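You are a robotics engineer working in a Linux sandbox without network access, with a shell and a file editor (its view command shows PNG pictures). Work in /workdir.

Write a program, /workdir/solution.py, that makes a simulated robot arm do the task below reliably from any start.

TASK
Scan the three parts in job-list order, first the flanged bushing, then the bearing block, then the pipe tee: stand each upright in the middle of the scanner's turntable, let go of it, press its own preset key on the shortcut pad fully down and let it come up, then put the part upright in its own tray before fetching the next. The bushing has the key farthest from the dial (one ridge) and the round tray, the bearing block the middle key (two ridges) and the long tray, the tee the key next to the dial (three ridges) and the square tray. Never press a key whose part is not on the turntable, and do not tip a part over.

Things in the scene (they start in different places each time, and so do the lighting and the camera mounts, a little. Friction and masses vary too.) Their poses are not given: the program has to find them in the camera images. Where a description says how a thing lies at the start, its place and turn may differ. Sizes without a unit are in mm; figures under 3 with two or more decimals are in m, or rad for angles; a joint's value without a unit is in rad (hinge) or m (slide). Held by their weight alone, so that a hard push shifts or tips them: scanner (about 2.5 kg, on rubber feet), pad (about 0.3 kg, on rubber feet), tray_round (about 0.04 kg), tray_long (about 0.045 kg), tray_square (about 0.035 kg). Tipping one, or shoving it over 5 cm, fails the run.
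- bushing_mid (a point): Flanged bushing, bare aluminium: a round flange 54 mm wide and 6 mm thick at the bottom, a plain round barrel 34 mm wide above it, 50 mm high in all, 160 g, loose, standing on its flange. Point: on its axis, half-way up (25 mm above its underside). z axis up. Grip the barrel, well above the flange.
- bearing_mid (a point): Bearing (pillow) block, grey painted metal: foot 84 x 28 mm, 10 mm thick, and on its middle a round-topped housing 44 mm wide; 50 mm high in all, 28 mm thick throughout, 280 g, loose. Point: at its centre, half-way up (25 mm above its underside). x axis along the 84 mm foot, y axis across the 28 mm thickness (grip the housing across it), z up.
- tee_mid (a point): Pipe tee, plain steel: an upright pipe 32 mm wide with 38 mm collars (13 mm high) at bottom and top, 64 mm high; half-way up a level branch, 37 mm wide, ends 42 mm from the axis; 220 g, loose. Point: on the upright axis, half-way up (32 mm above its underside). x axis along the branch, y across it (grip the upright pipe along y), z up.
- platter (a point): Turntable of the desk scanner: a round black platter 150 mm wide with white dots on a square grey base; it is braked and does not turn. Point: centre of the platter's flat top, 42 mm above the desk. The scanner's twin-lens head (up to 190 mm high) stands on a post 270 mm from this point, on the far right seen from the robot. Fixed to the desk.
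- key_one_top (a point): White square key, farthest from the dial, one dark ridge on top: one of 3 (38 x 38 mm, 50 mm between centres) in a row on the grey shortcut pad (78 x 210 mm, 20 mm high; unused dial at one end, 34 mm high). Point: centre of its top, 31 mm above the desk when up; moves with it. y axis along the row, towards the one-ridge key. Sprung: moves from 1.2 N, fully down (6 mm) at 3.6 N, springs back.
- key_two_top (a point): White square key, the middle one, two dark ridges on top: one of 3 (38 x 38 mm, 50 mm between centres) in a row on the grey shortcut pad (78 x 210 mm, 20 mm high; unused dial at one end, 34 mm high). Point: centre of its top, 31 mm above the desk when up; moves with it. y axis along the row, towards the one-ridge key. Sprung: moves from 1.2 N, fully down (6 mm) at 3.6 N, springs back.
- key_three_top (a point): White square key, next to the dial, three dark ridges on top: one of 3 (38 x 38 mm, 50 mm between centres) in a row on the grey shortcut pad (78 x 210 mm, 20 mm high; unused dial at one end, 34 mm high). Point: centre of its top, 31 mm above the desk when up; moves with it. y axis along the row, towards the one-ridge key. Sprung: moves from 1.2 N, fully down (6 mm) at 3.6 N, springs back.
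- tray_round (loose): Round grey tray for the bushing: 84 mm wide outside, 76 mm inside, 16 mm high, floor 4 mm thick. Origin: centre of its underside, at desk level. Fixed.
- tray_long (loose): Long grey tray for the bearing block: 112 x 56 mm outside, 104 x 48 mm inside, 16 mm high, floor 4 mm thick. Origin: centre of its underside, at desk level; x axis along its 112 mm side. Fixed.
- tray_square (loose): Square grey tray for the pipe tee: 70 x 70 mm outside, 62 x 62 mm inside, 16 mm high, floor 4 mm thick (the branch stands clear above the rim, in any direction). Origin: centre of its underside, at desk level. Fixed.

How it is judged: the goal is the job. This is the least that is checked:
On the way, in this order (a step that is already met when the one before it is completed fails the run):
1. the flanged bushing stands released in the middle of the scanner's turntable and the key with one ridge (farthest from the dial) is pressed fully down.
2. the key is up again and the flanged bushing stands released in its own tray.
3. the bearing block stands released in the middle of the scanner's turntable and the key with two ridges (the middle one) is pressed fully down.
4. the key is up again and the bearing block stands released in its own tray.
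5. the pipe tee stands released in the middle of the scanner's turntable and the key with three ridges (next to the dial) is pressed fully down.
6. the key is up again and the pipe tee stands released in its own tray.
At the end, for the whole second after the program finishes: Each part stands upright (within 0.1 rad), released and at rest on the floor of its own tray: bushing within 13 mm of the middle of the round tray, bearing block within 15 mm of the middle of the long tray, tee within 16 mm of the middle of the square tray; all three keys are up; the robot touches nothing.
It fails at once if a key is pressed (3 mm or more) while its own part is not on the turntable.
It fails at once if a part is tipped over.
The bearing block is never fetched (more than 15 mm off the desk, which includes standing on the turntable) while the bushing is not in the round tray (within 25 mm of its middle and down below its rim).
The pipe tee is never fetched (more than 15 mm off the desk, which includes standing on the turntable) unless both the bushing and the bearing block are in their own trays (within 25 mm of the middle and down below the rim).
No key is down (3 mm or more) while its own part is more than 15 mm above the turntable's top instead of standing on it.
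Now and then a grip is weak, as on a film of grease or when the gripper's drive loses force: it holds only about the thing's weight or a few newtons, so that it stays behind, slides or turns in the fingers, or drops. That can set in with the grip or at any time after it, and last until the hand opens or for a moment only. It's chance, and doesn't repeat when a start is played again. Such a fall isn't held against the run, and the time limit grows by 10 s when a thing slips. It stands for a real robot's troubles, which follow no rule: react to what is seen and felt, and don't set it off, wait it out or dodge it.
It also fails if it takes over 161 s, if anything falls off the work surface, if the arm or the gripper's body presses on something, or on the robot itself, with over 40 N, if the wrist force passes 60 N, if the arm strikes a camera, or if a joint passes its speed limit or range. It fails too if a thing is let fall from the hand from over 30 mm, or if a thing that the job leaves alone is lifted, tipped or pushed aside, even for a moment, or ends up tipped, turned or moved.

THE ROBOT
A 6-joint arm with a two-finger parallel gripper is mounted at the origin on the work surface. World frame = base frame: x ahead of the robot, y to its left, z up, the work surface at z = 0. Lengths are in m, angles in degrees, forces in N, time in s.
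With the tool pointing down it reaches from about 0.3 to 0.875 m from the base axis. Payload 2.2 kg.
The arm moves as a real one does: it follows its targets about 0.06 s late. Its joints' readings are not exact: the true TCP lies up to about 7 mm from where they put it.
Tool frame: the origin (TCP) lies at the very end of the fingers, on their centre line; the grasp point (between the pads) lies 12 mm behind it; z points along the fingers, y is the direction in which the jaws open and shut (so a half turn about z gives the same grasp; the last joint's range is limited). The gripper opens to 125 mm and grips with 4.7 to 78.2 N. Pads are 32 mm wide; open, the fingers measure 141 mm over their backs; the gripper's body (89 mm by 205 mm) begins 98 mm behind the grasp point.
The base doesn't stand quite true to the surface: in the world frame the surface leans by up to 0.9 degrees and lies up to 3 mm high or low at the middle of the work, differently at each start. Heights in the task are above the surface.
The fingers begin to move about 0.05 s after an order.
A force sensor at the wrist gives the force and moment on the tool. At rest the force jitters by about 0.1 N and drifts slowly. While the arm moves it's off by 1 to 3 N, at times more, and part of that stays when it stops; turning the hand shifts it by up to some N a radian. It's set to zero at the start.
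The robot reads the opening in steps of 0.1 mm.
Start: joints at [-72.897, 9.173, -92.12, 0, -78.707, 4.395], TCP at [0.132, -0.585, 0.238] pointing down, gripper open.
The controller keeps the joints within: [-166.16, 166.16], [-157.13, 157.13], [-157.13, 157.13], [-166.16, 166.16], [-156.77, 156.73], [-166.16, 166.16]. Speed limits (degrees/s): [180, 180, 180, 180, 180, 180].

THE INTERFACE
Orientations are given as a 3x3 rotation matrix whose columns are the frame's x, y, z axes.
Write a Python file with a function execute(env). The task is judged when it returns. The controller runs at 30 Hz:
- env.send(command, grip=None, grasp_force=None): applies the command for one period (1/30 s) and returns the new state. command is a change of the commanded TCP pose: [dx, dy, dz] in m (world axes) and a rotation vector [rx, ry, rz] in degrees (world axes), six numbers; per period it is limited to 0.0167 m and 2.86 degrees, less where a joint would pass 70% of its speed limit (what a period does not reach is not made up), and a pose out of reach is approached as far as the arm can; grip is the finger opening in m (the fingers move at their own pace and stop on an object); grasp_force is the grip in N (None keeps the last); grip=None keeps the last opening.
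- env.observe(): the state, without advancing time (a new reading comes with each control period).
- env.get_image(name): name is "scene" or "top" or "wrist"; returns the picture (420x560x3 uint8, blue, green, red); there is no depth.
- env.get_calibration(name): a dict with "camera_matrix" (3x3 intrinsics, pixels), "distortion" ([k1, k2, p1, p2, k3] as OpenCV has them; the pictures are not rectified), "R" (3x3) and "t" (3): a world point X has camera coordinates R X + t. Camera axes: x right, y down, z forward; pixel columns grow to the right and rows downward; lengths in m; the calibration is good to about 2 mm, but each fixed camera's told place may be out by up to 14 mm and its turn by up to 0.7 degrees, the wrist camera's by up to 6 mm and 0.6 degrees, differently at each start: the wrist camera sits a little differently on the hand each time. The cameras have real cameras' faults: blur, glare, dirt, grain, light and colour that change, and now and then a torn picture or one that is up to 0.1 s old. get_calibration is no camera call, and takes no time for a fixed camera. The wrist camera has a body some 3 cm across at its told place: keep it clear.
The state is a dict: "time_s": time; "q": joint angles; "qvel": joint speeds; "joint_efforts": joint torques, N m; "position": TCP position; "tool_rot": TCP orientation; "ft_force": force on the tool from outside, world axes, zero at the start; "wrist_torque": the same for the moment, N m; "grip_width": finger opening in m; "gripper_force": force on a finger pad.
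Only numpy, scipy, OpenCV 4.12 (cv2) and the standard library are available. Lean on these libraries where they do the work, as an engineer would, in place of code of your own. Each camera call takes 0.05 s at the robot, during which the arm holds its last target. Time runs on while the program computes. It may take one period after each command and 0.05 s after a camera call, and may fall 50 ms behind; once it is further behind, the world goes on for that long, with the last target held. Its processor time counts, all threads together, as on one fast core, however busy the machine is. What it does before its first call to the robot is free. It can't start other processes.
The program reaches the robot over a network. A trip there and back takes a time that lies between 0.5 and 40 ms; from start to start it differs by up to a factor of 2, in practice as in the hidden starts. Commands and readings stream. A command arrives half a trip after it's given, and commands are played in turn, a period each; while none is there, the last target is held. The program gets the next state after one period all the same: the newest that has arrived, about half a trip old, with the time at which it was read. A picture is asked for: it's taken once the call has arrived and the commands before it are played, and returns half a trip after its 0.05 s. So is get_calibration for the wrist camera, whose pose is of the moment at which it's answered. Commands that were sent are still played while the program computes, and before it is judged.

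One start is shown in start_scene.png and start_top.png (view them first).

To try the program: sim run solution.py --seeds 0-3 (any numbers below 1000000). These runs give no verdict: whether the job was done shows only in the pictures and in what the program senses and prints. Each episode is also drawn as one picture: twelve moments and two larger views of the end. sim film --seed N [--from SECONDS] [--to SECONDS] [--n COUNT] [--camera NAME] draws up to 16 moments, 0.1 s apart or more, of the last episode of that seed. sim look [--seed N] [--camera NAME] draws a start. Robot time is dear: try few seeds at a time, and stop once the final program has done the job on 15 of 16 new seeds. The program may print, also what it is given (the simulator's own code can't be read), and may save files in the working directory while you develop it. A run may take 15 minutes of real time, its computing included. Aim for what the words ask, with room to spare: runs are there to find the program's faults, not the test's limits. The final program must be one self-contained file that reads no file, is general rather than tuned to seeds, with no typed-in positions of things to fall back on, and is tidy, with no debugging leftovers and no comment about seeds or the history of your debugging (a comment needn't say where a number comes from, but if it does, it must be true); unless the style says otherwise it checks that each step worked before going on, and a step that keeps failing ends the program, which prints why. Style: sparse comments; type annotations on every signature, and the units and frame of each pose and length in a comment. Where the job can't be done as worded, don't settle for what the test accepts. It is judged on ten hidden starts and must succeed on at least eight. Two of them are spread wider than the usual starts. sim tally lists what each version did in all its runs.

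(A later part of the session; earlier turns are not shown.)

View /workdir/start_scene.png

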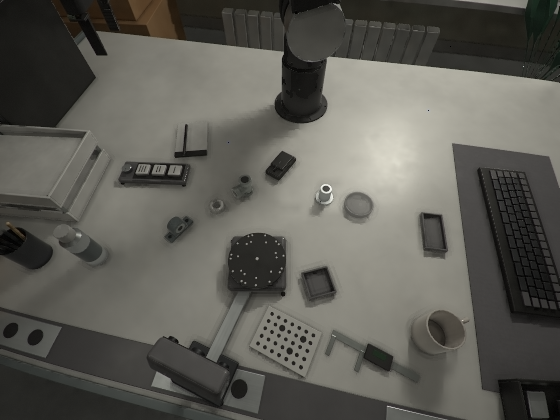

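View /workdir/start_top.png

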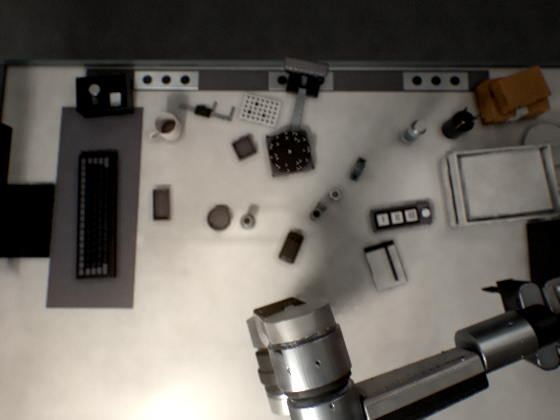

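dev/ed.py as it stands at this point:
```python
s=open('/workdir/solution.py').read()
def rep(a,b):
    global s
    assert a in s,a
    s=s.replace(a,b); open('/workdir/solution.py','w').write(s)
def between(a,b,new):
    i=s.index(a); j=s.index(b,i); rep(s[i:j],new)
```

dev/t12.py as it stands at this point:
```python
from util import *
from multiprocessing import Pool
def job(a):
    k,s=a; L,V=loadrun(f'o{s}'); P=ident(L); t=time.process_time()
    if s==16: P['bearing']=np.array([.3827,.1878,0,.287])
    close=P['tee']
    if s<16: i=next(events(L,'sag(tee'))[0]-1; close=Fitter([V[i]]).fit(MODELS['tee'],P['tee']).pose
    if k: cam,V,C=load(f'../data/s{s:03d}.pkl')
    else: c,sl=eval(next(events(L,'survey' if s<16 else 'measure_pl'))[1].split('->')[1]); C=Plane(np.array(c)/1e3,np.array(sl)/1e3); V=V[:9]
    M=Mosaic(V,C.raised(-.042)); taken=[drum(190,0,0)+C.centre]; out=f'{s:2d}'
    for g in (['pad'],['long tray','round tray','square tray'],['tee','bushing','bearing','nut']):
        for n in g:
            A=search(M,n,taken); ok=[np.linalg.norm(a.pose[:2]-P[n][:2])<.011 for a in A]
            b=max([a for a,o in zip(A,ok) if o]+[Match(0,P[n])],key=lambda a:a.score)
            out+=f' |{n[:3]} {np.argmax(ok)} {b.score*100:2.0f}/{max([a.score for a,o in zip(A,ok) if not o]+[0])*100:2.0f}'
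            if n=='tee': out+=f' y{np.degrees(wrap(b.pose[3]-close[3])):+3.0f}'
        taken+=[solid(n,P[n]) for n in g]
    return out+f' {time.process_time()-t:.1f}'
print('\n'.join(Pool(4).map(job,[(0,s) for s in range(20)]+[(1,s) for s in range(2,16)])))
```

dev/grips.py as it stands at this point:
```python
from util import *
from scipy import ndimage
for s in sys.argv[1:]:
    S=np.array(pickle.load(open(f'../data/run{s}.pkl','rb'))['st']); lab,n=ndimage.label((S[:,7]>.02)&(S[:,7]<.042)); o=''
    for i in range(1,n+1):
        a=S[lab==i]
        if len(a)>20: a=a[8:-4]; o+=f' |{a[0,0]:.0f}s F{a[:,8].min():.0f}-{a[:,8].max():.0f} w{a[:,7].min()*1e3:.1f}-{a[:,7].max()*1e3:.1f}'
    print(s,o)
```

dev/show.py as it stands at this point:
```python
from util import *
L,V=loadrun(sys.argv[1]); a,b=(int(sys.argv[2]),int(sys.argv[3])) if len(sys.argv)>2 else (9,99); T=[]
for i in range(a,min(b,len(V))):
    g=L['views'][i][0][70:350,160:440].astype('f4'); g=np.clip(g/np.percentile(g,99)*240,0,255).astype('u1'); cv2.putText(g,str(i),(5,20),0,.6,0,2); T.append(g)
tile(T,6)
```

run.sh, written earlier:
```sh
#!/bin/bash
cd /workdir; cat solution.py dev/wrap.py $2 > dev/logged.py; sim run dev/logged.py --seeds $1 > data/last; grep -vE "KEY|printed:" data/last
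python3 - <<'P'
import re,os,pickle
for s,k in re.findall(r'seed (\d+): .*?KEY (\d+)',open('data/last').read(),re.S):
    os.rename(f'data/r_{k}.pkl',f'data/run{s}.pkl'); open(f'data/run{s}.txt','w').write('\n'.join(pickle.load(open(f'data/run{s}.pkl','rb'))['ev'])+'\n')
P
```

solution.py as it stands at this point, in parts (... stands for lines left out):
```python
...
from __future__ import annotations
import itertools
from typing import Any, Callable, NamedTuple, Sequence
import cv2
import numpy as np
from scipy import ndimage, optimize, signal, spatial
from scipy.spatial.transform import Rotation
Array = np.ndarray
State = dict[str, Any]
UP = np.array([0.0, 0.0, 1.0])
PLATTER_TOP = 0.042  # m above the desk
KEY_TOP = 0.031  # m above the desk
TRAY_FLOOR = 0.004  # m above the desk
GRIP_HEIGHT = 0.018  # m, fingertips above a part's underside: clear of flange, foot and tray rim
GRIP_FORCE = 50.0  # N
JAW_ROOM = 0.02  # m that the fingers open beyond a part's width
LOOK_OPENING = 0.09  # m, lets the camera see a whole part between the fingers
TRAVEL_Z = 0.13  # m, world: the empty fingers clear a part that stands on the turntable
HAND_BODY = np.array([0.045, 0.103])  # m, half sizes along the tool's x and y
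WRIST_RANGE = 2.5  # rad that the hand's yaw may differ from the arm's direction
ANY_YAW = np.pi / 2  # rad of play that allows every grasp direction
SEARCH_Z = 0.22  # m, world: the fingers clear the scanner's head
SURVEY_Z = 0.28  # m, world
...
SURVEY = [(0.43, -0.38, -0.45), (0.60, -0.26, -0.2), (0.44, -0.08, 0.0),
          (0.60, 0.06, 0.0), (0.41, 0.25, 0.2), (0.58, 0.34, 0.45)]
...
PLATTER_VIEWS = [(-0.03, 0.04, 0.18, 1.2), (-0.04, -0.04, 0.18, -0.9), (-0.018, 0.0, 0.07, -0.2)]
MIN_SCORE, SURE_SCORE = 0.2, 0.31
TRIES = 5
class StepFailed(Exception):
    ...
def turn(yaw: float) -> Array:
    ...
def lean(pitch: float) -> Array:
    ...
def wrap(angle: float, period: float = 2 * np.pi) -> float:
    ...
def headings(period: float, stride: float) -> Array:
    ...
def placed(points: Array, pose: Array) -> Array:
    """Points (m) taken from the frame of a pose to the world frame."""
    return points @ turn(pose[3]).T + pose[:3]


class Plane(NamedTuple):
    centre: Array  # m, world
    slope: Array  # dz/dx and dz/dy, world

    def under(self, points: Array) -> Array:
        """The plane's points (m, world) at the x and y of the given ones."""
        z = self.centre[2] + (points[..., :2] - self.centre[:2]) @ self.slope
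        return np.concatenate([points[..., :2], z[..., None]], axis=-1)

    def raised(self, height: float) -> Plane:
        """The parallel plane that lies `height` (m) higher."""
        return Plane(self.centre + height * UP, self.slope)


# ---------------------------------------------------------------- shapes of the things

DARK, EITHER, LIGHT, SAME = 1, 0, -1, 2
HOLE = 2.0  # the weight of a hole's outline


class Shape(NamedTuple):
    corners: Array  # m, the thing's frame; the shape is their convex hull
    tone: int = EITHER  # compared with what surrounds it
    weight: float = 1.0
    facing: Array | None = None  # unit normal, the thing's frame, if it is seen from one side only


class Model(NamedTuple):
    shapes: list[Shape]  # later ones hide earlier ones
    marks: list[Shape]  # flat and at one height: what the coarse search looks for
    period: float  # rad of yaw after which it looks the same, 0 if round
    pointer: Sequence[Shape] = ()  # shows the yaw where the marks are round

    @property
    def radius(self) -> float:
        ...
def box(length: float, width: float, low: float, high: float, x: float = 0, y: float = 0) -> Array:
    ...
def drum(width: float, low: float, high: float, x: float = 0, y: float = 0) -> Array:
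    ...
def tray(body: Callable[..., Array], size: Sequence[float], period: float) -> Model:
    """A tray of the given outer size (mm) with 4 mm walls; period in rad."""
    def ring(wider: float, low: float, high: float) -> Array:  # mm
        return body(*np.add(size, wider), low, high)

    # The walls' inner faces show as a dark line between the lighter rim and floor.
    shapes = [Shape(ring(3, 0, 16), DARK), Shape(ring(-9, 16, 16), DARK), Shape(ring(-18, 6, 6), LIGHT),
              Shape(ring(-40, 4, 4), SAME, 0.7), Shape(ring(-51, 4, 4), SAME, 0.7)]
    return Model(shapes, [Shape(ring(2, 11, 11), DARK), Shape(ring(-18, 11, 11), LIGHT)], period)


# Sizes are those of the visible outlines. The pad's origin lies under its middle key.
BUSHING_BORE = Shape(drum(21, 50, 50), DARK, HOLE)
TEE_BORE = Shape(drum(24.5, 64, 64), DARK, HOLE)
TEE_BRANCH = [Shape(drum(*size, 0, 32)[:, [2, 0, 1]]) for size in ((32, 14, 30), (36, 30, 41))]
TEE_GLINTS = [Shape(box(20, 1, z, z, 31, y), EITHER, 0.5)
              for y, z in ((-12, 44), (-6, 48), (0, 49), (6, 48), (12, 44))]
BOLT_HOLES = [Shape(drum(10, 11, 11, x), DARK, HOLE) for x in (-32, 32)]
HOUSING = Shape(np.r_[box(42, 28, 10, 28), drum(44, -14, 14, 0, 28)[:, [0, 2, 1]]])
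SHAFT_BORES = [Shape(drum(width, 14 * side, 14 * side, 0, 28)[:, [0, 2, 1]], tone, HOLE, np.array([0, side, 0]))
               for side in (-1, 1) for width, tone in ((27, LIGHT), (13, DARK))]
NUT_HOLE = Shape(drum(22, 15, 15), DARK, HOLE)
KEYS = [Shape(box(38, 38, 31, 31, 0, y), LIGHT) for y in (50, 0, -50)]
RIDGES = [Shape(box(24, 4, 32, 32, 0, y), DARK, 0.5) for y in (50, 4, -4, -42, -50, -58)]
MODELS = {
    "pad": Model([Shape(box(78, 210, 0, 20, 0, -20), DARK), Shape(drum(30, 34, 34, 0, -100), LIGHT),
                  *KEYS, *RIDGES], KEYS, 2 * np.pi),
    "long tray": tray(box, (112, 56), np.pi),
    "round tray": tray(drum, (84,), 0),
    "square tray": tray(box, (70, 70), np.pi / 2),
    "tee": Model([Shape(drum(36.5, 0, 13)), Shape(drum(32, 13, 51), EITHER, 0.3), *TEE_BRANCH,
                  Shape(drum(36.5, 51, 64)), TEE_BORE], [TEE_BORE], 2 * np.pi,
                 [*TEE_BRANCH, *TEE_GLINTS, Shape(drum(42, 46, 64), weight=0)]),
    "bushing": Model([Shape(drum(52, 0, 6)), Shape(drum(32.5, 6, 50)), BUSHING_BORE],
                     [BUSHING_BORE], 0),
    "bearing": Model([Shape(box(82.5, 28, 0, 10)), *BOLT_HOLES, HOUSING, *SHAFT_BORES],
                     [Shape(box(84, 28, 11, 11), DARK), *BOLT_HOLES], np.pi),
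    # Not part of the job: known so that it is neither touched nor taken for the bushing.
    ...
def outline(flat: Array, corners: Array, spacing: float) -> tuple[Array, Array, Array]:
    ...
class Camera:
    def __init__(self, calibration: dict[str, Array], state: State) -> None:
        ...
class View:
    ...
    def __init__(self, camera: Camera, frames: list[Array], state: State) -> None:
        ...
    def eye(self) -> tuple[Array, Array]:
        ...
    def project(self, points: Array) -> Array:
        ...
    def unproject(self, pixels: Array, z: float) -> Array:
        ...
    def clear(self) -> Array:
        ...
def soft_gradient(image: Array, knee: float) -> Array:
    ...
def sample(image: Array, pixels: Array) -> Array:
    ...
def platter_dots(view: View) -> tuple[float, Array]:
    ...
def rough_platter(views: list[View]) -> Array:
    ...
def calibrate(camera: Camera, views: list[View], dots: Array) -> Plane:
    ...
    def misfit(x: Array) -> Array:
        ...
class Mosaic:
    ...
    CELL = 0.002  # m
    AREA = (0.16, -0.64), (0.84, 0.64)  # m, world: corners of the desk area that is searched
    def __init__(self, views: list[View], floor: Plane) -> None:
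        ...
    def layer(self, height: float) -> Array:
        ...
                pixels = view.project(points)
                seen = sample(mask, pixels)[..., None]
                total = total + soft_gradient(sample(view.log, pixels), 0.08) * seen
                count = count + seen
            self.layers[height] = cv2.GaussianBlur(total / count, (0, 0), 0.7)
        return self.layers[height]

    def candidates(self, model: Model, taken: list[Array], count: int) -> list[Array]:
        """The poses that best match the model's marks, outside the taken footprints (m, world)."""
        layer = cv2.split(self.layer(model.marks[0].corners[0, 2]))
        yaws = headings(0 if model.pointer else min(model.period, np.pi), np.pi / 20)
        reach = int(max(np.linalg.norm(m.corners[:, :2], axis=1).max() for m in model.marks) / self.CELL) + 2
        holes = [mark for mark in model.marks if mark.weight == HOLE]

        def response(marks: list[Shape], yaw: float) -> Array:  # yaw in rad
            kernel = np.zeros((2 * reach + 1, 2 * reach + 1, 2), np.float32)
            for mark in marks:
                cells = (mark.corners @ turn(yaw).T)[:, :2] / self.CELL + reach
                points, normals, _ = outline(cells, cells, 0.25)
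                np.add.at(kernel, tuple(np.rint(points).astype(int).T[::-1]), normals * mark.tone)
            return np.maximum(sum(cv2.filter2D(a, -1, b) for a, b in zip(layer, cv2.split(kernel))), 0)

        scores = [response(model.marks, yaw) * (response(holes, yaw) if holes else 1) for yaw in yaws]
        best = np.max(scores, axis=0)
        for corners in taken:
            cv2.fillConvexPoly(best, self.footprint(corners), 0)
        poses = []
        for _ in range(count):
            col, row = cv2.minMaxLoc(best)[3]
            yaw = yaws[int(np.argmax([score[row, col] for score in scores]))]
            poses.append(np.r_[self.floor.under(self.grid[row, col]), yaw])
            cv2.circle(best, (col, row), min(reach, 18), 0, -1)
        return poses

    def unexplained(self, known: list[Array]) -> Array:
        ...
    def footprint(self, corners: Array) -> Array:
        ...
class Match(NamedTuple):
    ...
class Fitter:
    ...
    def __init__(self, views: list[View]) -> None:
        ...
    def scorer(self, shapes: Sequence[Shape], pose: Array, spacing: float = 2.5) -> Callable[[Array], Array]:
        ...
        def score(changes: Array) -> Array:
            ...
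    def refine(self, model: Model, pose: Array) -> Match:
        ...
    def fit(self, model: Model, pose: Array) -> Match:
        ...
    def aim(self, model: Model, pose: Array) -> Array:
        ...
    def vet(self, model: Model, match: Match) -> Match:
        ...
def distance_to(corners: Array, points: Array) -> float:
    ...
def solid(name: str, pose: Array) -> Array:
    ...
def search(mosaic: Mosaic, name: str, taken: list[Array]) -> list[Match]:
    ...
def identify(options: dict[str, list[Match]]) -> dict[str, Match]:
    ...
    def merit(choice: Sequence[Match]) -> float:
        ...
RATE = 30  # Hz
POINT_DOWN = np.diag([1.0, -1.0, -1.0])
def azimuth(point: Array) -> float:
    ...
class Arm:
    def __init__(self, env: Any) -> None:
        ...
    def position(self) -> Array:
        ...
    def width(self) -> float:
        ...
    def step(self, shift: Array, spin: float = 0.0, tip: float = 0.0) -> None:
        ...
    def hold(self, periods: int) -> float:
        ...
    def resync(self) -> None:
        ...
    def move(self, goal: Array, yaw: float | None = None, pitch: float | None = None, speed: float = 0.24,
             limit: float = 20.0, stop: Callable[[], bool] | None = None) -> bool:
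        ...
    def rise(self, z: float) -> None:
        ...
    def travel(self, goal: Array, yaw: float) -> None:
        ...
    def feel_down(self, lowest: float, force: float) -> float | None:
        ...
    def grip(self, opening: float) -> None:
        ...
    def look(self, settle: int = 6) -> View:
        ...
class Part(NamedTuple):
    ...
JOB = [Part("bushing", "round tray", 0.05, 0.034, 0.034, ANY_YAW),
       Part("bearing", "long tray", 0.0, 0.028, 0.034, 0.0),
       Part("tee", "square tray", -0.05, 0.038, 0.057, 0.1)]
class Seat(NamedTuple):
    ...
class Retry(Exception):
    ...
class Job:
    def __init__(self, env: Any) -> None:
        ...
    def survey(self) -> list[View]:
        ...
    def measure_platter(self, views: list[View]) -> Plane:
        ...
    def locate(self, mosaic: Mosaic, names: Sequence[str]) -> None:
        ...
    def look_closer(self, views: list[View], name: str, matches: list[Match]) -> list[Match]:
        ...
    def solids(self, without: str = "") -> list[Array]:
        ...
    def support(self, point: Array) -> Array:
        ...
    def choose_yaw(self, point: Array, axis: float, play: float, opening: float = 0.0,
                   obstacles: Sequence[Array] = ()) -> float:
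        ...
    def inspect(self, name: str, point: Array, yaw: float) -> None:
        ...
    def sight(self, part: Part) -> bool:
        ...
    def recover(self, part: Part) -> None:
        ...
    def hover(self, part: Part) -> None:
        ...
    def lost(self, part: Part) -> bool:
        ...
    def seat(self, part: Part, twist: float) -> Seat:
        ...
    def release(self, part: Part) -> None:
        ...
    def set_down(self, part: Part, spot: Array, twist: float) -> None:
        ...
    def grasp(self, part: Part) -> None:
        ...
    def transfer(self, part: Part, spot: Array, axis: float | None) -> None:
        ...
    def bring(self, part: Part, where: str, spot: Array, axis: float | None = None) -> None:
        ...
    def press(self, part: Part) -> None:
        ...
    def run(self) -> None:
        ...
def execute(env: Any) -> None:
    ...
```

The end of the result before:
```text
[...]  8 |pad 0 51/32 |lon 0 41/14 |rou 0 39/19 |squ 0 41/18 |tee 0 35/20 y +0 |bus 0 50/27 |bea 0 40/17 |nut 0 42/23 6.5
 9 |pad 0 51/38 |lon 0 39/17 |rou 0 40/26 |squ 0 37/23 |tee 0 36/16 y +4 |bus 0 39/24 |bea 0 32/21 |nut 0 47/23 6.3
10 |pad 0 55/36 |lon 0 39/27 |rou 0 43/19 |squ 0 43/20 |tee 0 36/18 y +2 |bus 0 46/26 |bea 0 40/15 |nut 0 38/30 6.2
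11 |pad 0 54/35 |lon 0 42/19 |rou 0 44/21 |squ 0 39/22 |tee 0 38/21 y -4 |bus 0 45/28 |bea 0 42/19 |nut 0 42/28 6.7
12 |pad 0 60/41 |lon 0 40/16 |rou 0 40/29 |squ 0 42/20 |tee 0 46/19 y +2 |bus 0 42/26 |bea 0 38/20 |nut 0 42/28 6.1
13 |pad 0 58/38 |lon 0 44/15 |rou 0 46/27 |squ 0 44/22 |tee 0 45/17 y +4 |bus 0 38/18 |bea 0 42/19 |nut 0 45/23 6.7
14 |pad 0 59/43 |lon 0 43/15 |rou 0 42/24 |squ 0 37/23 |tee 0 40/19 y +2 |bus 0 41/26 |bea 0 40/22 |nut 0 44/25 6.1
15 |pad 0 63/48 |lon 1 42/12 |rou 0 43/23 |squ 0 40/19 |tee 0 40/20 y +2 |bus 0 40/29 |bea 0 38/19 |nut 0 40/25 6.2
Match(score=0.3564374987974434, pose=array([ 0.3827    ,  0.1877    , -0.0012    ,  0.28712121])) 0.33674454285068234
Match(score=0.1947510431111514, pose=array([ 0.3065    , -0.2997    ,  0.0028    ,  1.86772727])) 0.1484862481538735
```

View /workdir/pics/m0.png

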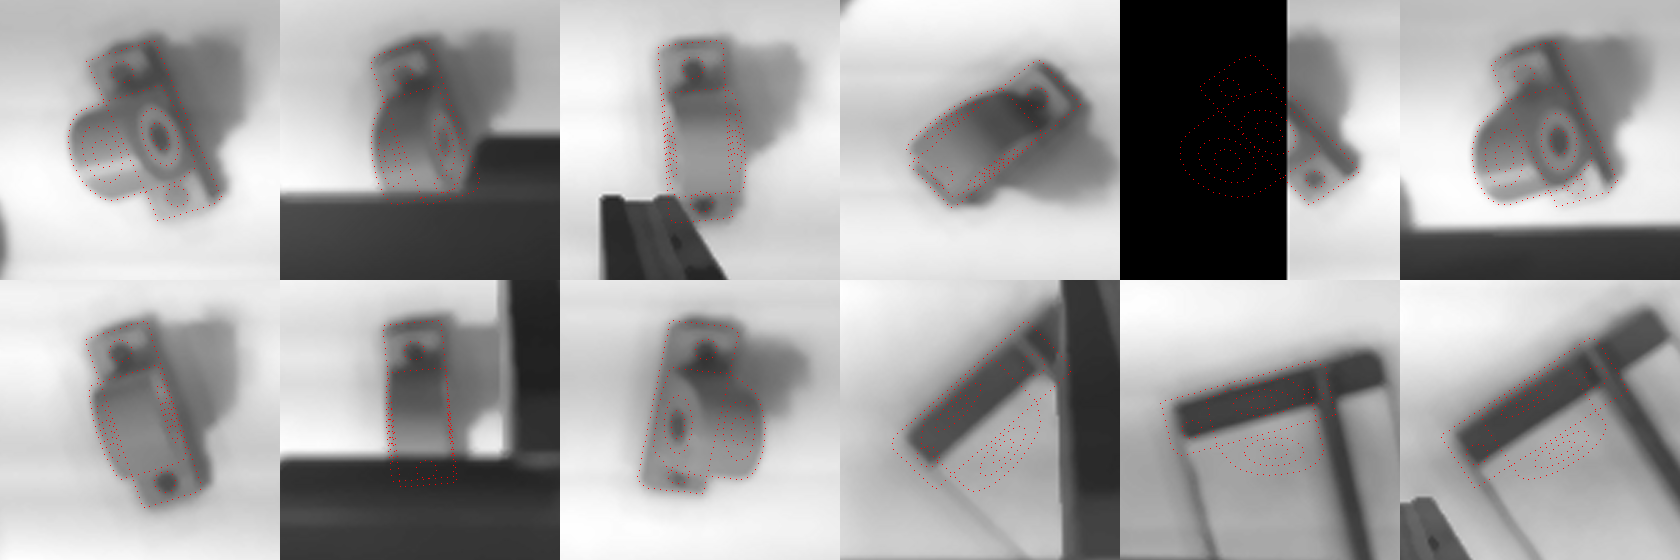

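```bash
cd /workdir/dev; python3 - <<'E'
from ed import *
rep("((27, LIGHT), (13, DARK))","((25, LIGHT), (11, DARK))")
rep("where the marks are round\n","where the marks are round\n    leads: int = 6  # how many places from the coarse search are fitted\n")
rep("*BOLT_HOLES], np.pi)","*BOLT_HOLES], np.pi, leads=16)")
rep("KEYS, 2 * np.pi)","KEYS, 2 * np.pi, leads=4)")
rep(", count: int)",")"); rep("range(count)","range(model.leads)"); rep("taken, 6)","taken)")
E
OMP_NUM_THREADS=1 python3 t12.py | grep -o "bea.*" | cut -c5-12 | xargs
cat > fault.py <<'E'

# dev-only: loosen the fingers in mid-carry to exercise the recovery code
_rng=np.random.default_rng(); _F=dict(n=0,t=-1,left=0,plan={int(k):None for k in _rng.choice(6,2,replace=False)},k=-1)
_br=Job.bring
def _b(s,*a,**k): _F['k']+=1; return _br(s,*a,**k)
Job.bring=_b
_mv=Arm.move
def _m(s,*a,**k):
    if k.get('speed')==0.13 and _F['k'] in _F['plan']:
        del _F['plan'][_F['k']]; _F['t']=int(_rng.integers(3,45))
    return _mv(s,*a,**k)
Arm.move=_m
_sd=_Env.send
def _s(s,c,grip=None,grasp_force=None):
    _F['t']-=1
    if _F['t']==0: _F['left']=int(_rng.choice([2,3,4,8])); _F['w']=_L['st'][-1][7]+.002; print('INJECT',round(_t(),1),_F['left'])
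    if _F['left']>0: _F['left']-=1; grip=_F['w']
    return _sd(s,c,grip=grip,grasp_force=grasp_force)
_Env.send=_s
E
./run.sh 16 | grep -v drawn; ./run.sh 20-23 dev/fault.py
```

```text
1 37/15 0 45/16 0 35/17 0 45/18 0 34/18 0 43/18 0 34/16 0 33/18 0 39/16 1 32/13 1 37/17 0 41/21 0 39/16 1 40/18 0 37/18 0 41/18 5 27/19 0 36/19 0 35/18 1 35/17 0 35/14 0 45/18 0 34/18 0 42/22 0 35/17 0 34/17 0 37/23 0 32/21 0 39/19 0 40/19 0 37/19 0 40/19 0 38/16 0 38/20
seed 16: ran (137.29 s, 4.77 s of it while the program computed)
  peaks (forces smoothed over 0.04 s; joint_speed as a share of its limit): {'wrist_N': 14.04, 'joint_speed': 0.55}
    Taking the bearing to the long tray: it slipped as it was lifted.
    All three parts are scanned and in their trays.
1 run
seed 20: ran (158.57 s, 7.82 s of it while the program computed)
  peaks (forces smoothed over 0.04 s; joint_speed as a share of its limit): {'wrist_N': 14.4, 'joint_speed': 0.52}
    INJECT 38.0 4
    Taking the bushing to the turntable: it fell from the hand.
    Taking the bushing to the turntable: it slipped as it was lifted.
    Taking the bushing to the turntable: it slipped as it was lifted.
    INJECT 105.8 8
    Taking the bearing to the long tray: it fell from the hand.
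    All three parts are scanned and in their trays.
seed 21: ran (138.03 s, 4.93 s of it while the program computed)
  peaks (forces smoothed over 0.04 s; joint_speed as a share of its limit): {'wrist_N': 12.9, 'joint_speed': 0.51}
    INJECT 36.9 8
    Taking the bushing to the turntable: it fell from the hand.
    INJECT 130.4 4
    All three parts are scanned and in their trays.
seed 22: ran (105.78 s, 10.05 s of it while the program computed)
  peaks (forces smoothed over 0.04 s; joint_speed as a share of its limit): {'wrist_N': 16.47, 'joint_speed': 0.54}
    INJECT 38.7 8
    Taking the bushing to the turntable: it fell from the hand.
    Taking the bushing to the round tray: it slipped as it was lifted.
    INJECT 86.6 4
    Taking the bearing to the turntable: it fell from the hand.
    Stopped: the bearing was lost, or does not stand upright.
seed 23: ran (118.76 s, 5.04 s of it while the program computed)
  peaks (forces smoothed over 0.04 s; joint_speed as a share of its limit): {'wrist_N': 17.55, 'joint_speed': 0.51}
    INJECT 37.5 8
    INJECT 110.4 4
    All three parts are scanned and in their trays.
seed 20 drawn, picture: /workdir/pics/film_43_20.png
seed 21 drawn, picture: /workdir/pics/film_43_21.png
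seed 22 drawn, picture: /workdir/pics/film_43_22.png
seed 23 drawn, picture: /workdir/pics/film_43_23.png
4 run
```

```bash
cd /workdir/dev; grep -E "seat|closer|identify" ../data/run16.txt | cut -c1-200; sed -n 10,36p ../data/run20.txt | cut -c1-150; echo; sed -n 10,60p ../data/run22.txt| cut -c1-150; python3 grips.py 16 20 21 22 23; python3 show.py 20 12 30; mv ../pics/m0.png ../pics/m1.png; python3 show.py 22 18
```

View /workdir/pics/m1.png

View /workdir/pics/m0.png

```text
  20.7-  20.7 v8 identify(pad:.) -> pad:0.57@[526.3, -284.5, 1.7, 183.5]
  20.7-  20.7 v8 identify(pad:.) -> pad:0.57@[526.3, -284.5, 1.7, 183.5]
  20.7-  20.7 v8 identify(round tray:. long tray:. square tray:.) -> round tray:0.38@[323.3, 315.5, -1.9, 0.0] long tray:0.40@[667.2, 258.2, -3.2, 413.8] square tray:0.40@[455.3, 413.2, -3.3, 66.3]
  20.7-  20.7 v8 identify(round tray:. long tray:. square tray:.) -> round tray:0.38@[323.3, 315.5, -1.9, 0.0] long tray:0.40@[667.2, 258.2, -3.2, 413.8] square tray:0.40@[455.3, 413.2, -3.3, 66.3]
  20.7-  20.7 v8 identify(nut:. bushing:. bearing:. tee:.) -> nut:0.39@[508.0, -134.0, 0.6, 0.0] bushing:0.41@[403.0, -166.3, 1.4, 0.0] bearing:0.28@[383.0, 187.5, -1.2, 294.3] tee:0.46@[649.5, -183.8
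  20.7-  33.4 v11 look_closer(bearing) -> .
  33.4-  33.4 v11 identify(nut:. bushing:. bearing:. tee:.) -> nut:0.39@[508.0, -134.0, 0.6, 0.0] bushing:0.41@[403.0, -166.3, 1.4, 0.0] bearing:0.33@[381.3, 187.0, -1.2, 294.3] tee:0.46@[649.5, -183.
  43.9-  44.2 v16 seat(bushing 0.6300) -> ([-1.0, 1.0, -18.0],-0.0000,0.0000)
  46.9-  47.2 v17 seat(bushing 0.6300) -> ([0.0, 1.0, -16.0],-0.0020,0.0000)
  61.3-  61.6 v21 seat(bushing 0.6300) -> ([1.0, 1.0, -16.0],-0.0020,0.0000)
  64.8-  65.1 v22 seat(bushing 0.6300) -> ([-1.0, 0.0, -22.0],0.0040,0.0000)
  74.2-  74.5 v25 seat(bearing -0.0000) -> ([-1.0, 0.0, -20.0],0.0020,0.0000)
  76.8-  77.1 v26 seat(bearing -0.0000) -> ([0.0, 1.0, -18.0],-0.0000,0.0000)
  91.6-  91.9 v30 seat(bearing 0.0000) -> ([-1.0, 0.0, -42.0],0.0240,0.0000)
  91.9-  92.3 v31 seat(bearing 0.0000) -> ([-1.0, 0.0, -42.0],0.0240,0.0000)
  99.1-  99.4 v33 seat(bearing -0.0000) -> ([0.0, 0.0, -20.0],0.0020,0.0000)
 101.0- 101.3 v34 seat(bearing -0.0000) -> ([1.0, 1.0, -18.0],-0.0000,0.0000)
 110.7- 111.0 v37 seat(tee -0.0000) -> ([-1.0, 0.0, -22.0],0.0040,0.0000)
 113.0- 113.3 v38 seat(tee -0.0000) -> ([0.0, 0.0, -20.0],0.0020,0.0000)
 128.2- 128.5 v42 seat(tee 6.2832) -> ([0.0, 1.0, -18.0],-0.0000,0.0000)
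 131.6- 131.9 v43 seat(tee 6.2832) -> ([1.0, 1.0, -16.0],-0.0020,0.0000)
  27.2-  27.2 v9 refine([591.0, 128.0, -2.0, 0.0]) -> 0.48@[590.8, 127.7, -2.0, 0.0]
  28.9-  28.9 v10 refine([513.3, 324.8, -3.5, 386.0]) -> 0.48@[513.5, 324.8, -3.5, 386.0]
  30.4-  30.4 v11 refine([360.8, 278.3, -3.7, -58.1]) -> 0.44@[359.0, 277.6, -3.7, -58.1]
  33.8-  33.8 v12 fit([571.5, -364.8, 1.0, 0.0]) -> 0.36@[571.2, -366.3, 1.0, 0.0]
  30.4-  35.8 v12 grasp(bushing) -> None
  36.9-  37.1 v13 seat(bushing -0.0900) -> ([-1.0, 0.0, -20.0],0.0020,0.0000)
  39.5-  44.5 v16 recover(bushing) -> None
  46.2-  46.2 v17 fit([588.5, -308.7, 0.7, 0.0]) -> 0.36@[588.0, -310.0, 0.7, 0.0]
  44.5-  48.2 v17 grasp(bushing) -> None
  48.9-  49.2 v18 seat(bushing -0.1800) -> ([4.4, 1.0, -53.8],0.0360,-0.1000)
  49.2-  49.6 v19 seat(bushing -0.1800) -> ([4.4, 1.0, -53.8],0.0360,-0.1000)
  49.2-  51.0 v19 set_down(bushing [588.0, -310.0, 0.7] -0.1800) -> None
  51.4-  51.4 v20 fit([588.0, -310.0, 0.7, 0.0]) -> 0.35@[587.0, -308.7, 0.7, 0.0]
  51.0-  53.5 v20 grasp(bushing) -> None
  54.2-  54.5 v21 seat(bushing -0.1800) -> ([4.4, 1.0, -51.8],0.0340,-0.1000)
  54.5-  54.8 v22 seat(bushing -0.1800) -> ([4.4, 1.0, -53.8],0.0360,-0.1000)
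  54.5-  56.3 v22 set_down(bushing [587.0, -308.7, 0.7] -0.1800) -> None
  56.7-  56.7 v23 fit([587.0, -308.7, 0.7, 0.0]) -> 0.35@[585.8, -308.2, 0.7, 0.0]
  56.3-  58.7 v23 grasp(bushing) -> None
  59.8-  60.1 v24 seat(bushing -0.1800) -> ([0.0, 1.0, -18.0],-0.0000,0.0000)
  62.4-  62.6 v25 seat(bushing -0.1800) -> ([1.0, 1.0, -16.0],-0.0020,0.0000)
  63.5-  64.2 v25 feel_down(0.0552 3.0000) -> 0.0595
  62.4-  65.8 v25 set_down(bushing [650.3, -40.4, 41.2] -0.1800) -> None
  66.2-  66.2 v26 fit([650.2, -40.4, 41.2, -270.0]) -> 0.61@[650.2, -40.4, 41.2, -270.0]
  56.3-  66.2 v26 transfer(bushing [650.3, -40.4, 41.2] None) -> None
  68.2-  68.2 v27 refine([412.8, -349.5, 0.4, 210.7]) -> 0.53@[410.5, -348.8, 0.4, 221.1]
  69.2-  70.0 v27 feel_down(0.0210 1.0000) -> 0.0305

  28.0-  28.0 v9 refine([634.8, 231.5, -6.2, 0.0]) -> 0.46@[635.3, 230.8, -6.2, 0.0]
  29.6-  29.6 v10 refine([519.0, 383.5, -5.1, 340.2]) -> 0.46@[519.3, 383.8, -5.1, 343.7]
  31.3-  31.3 v11 refine([351.5, 329.5, -2.9, 942.5]) -> 0.43@[351.0, 329.5, -2.9, 934.3]
  34.8-  34.8 v12 fit([588.7, -366.0, -4.5, 0.0]) -> 0.33@[590.2, -364.3, -4.5, 0.0]
  31.3-  36.9 v12 grasp(bushing) -> None
  38.1-  38.4 v13 seat(bushing 0.2700) -> ([-1.0, 0.0, -20.0],0.0020,0.0000)
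  40.4-  45.4 v16 recover(bushing) -> None
  47.2-  47.2 v17 fit([584.8, -366.5, -4.5, 0.0]) -> 0.33@[584.8, -367.0, -4.5, 0.0]
  45.4-  49.2 v17 grasp(bushing) -> None
  50.4-  50.7 v18 seat(bushing 0.1800) -> ([-1.0, 0.0, -22.0],0.0040,0.0000)
  52.5-  52.9 v19 seat(bushing 0.1800) -> ([0.0, 0.0, -18.0],-0.0000,0.0000)
  53.5-  54.3 v19 feel_down(0.0514 3.0000) -> 0.0557
  52.5-  55.9 v19 set_down(bushing [556.8, -135.9, 37.4] 0.1800) -> None
  56.3-  56.3 v20 fit([556.9, -136.3, 37.4, 270.0]) -> 0.60@[557.9, -135.8, 37.4, 270.0]
  45.4-  56.3 v20 transfer(bushing [556.8, -135.9, 37.4] None) -> None
  58.4-  58.4 v21 refine([404.7, -226.5, -2.5, 256.6]) -> 0.45@[402.7, -226.7, -2.5, 251.0]
  59.4-  60.2 v21 feel_down(0.0186 1.0000) -> 0.0276
  60.2-  60.7 v21 feel_down(0.0126 5.0000) -> 0.0221
  56.3-  63.2 v21 press(bushing) -> None
  64.9-  64.9 v22 fit([557.9, -135.8, 37.4, 270.0]) -> 0.60@[557.9, -135.8, 37.4, 270.0]
  63.2-  66.3 v22 grasp(bushing) -> None
  66.9-  67.2 v23 seat(bushing -0.0900) -> ([-1.0, 1.0, -52.0],0.0340,0.0000)
  67.2-  67.5 v24 seat(bushing -0.0900) -> ([0.0, 0.0, -52.0],0.0340,0.0000)
  67.2-  68.8 v24 set_down(bushing [557.9, -135.8, 37.4] -0.0900) -> None
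  69.2-  69.2 v25 fit([557.9, -135.8, 37.4, 270.0]) -> 0.60@[557.9, -136.3, 37.4, 270.0]
  68.8-  70.7 v25 grasp(bushing) -> None
  71.5-  71.8 v26 seat(bushing -0.0900) -> ([-1.0, 0.0, -20.0],0.0020,0.0000)
  74.8-  75.1 v27 seat(bushing -0.0900) -> ([-1.0, 0.0, -20.0],0.0020,0.0000)
  76.5-  77.5 v27 feel_down(0.0118 3.0000) -> 0.0144
  74.8-  79.3 v27 set_down(bushing [635.3, 230.8, -2.2] -0.0900) -> None
  79.7-  79.7 v28 fit([635.2, 230.5, -2.2, 270.0]) -> 0.57@[637.2, 231.2, -2.2, 270.0]
  68.8-  79.7 v28 transfer(bushing [635.3, 230.8, -2.2] None) -> None
  81.8-  81.8 v29 fit([420.2, -17.5, -3.1, 1515.0]) -> 0.37@[419.7, -17.5, -3.1, 1527.2]
  79.7-  83.8 v29 grasp(bearing) -> None
  85.3-  85.6 v30 seat(bearing -0.0000) -> ([-1.0, 0.0, -24.0],0.0060,0.0000)
  88.1-  93.3 v33 recover(bearing) -> None
  96.9-  96.9 v34 fit([597.7, -82.0, 36.8, 560.4]) -> 0.15@[596.4, -77.8, 36.8, 701.0]
16  |43s F50-50 w32.7-32.7 |61s F50-50 w32.7-32.7 |73s F50-50 w27.9-27.9 |91s F8-13 w27.9-28.0 |99s F50-50 w27.9-27.9 |110s F50-50 w36.2-36.2 |128s F50-50 w36.2-36.2
20  |36s F0-50 w22.6-34.5 |48s F0-8 w21.0-33.3 |54s F0-11 w21.0-33.2 |59s F50-50 w32.7-32.7 |76s F50-50 w32.7-32.7 |87s F50-50 w27.9-27.9 |104s F0-50 w27.9-29.8 |118s F50-50 w27.9-27.9 |131s F50-50 w36.2-36.2 |148s F50-50 w36.2-36.2
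21  |35s F0-50 w22.9-34.6 |47s F50-50 w32.7-32.7 |68s F50-50 w32.7-32.7 |79s F41-42 w27.9-27.9 |97s F29-50 w27.9-27.9 |108s F50-50 w36.2-36.2 |128s F0-50 w36.2-38.1
22  |37s F0-50 w22.9-34.6 |49s F50-50 w32.7-32.7 |66s F0-20 w21.0-33.1 |71s F50-50 w32.7-32.7 |84s F0-50 w27.9-29.1
23  |35s F0-50 w31.6-34.6 |51s F50-50 w32.7-32.7 |62s F50-50 w27.9-27.9 |80s F50-50 w27.9-27.9 |91s F50-50 w36.2-36.2 |108s F0-50 w36.2-38.1
Traceback (most recent call last):
  File "/workdir/dev/show.py", line 2, in <module>
    L,V=loadrun(sys.argv[1]); a,b=(int(sys.argv[2]),int(sys.argv[3])) if len(sys.argv)>2 else (9,99); T=[]
                                                        ~~~~~~~~^^^
IndexError: list index out of range
```

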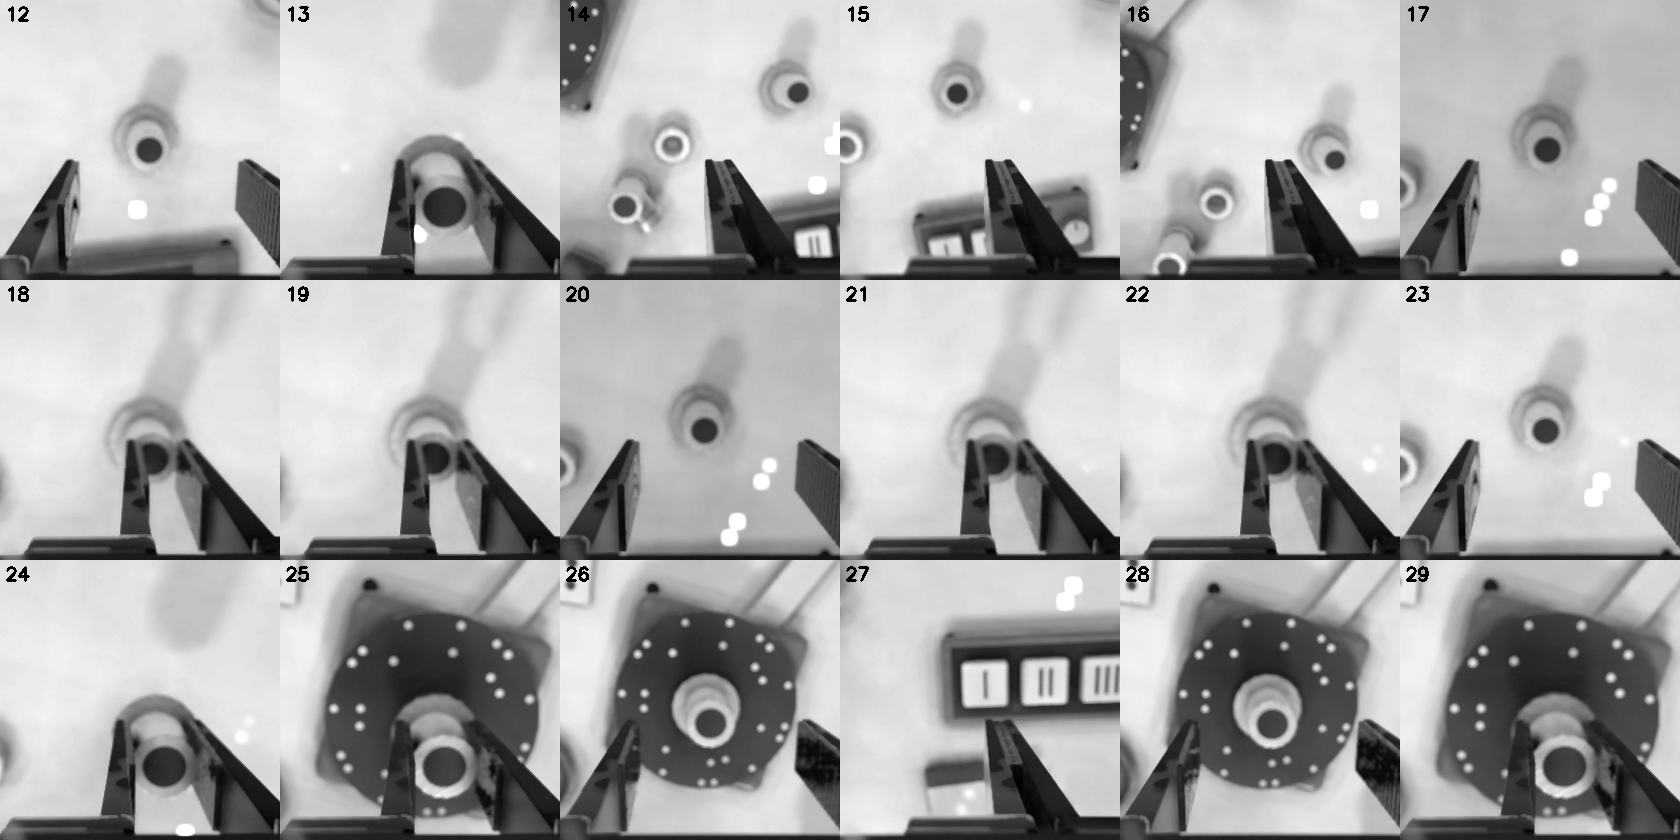

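```text
The path /workdir/pics/m0.png does not exist. Please provide a valid path.
```

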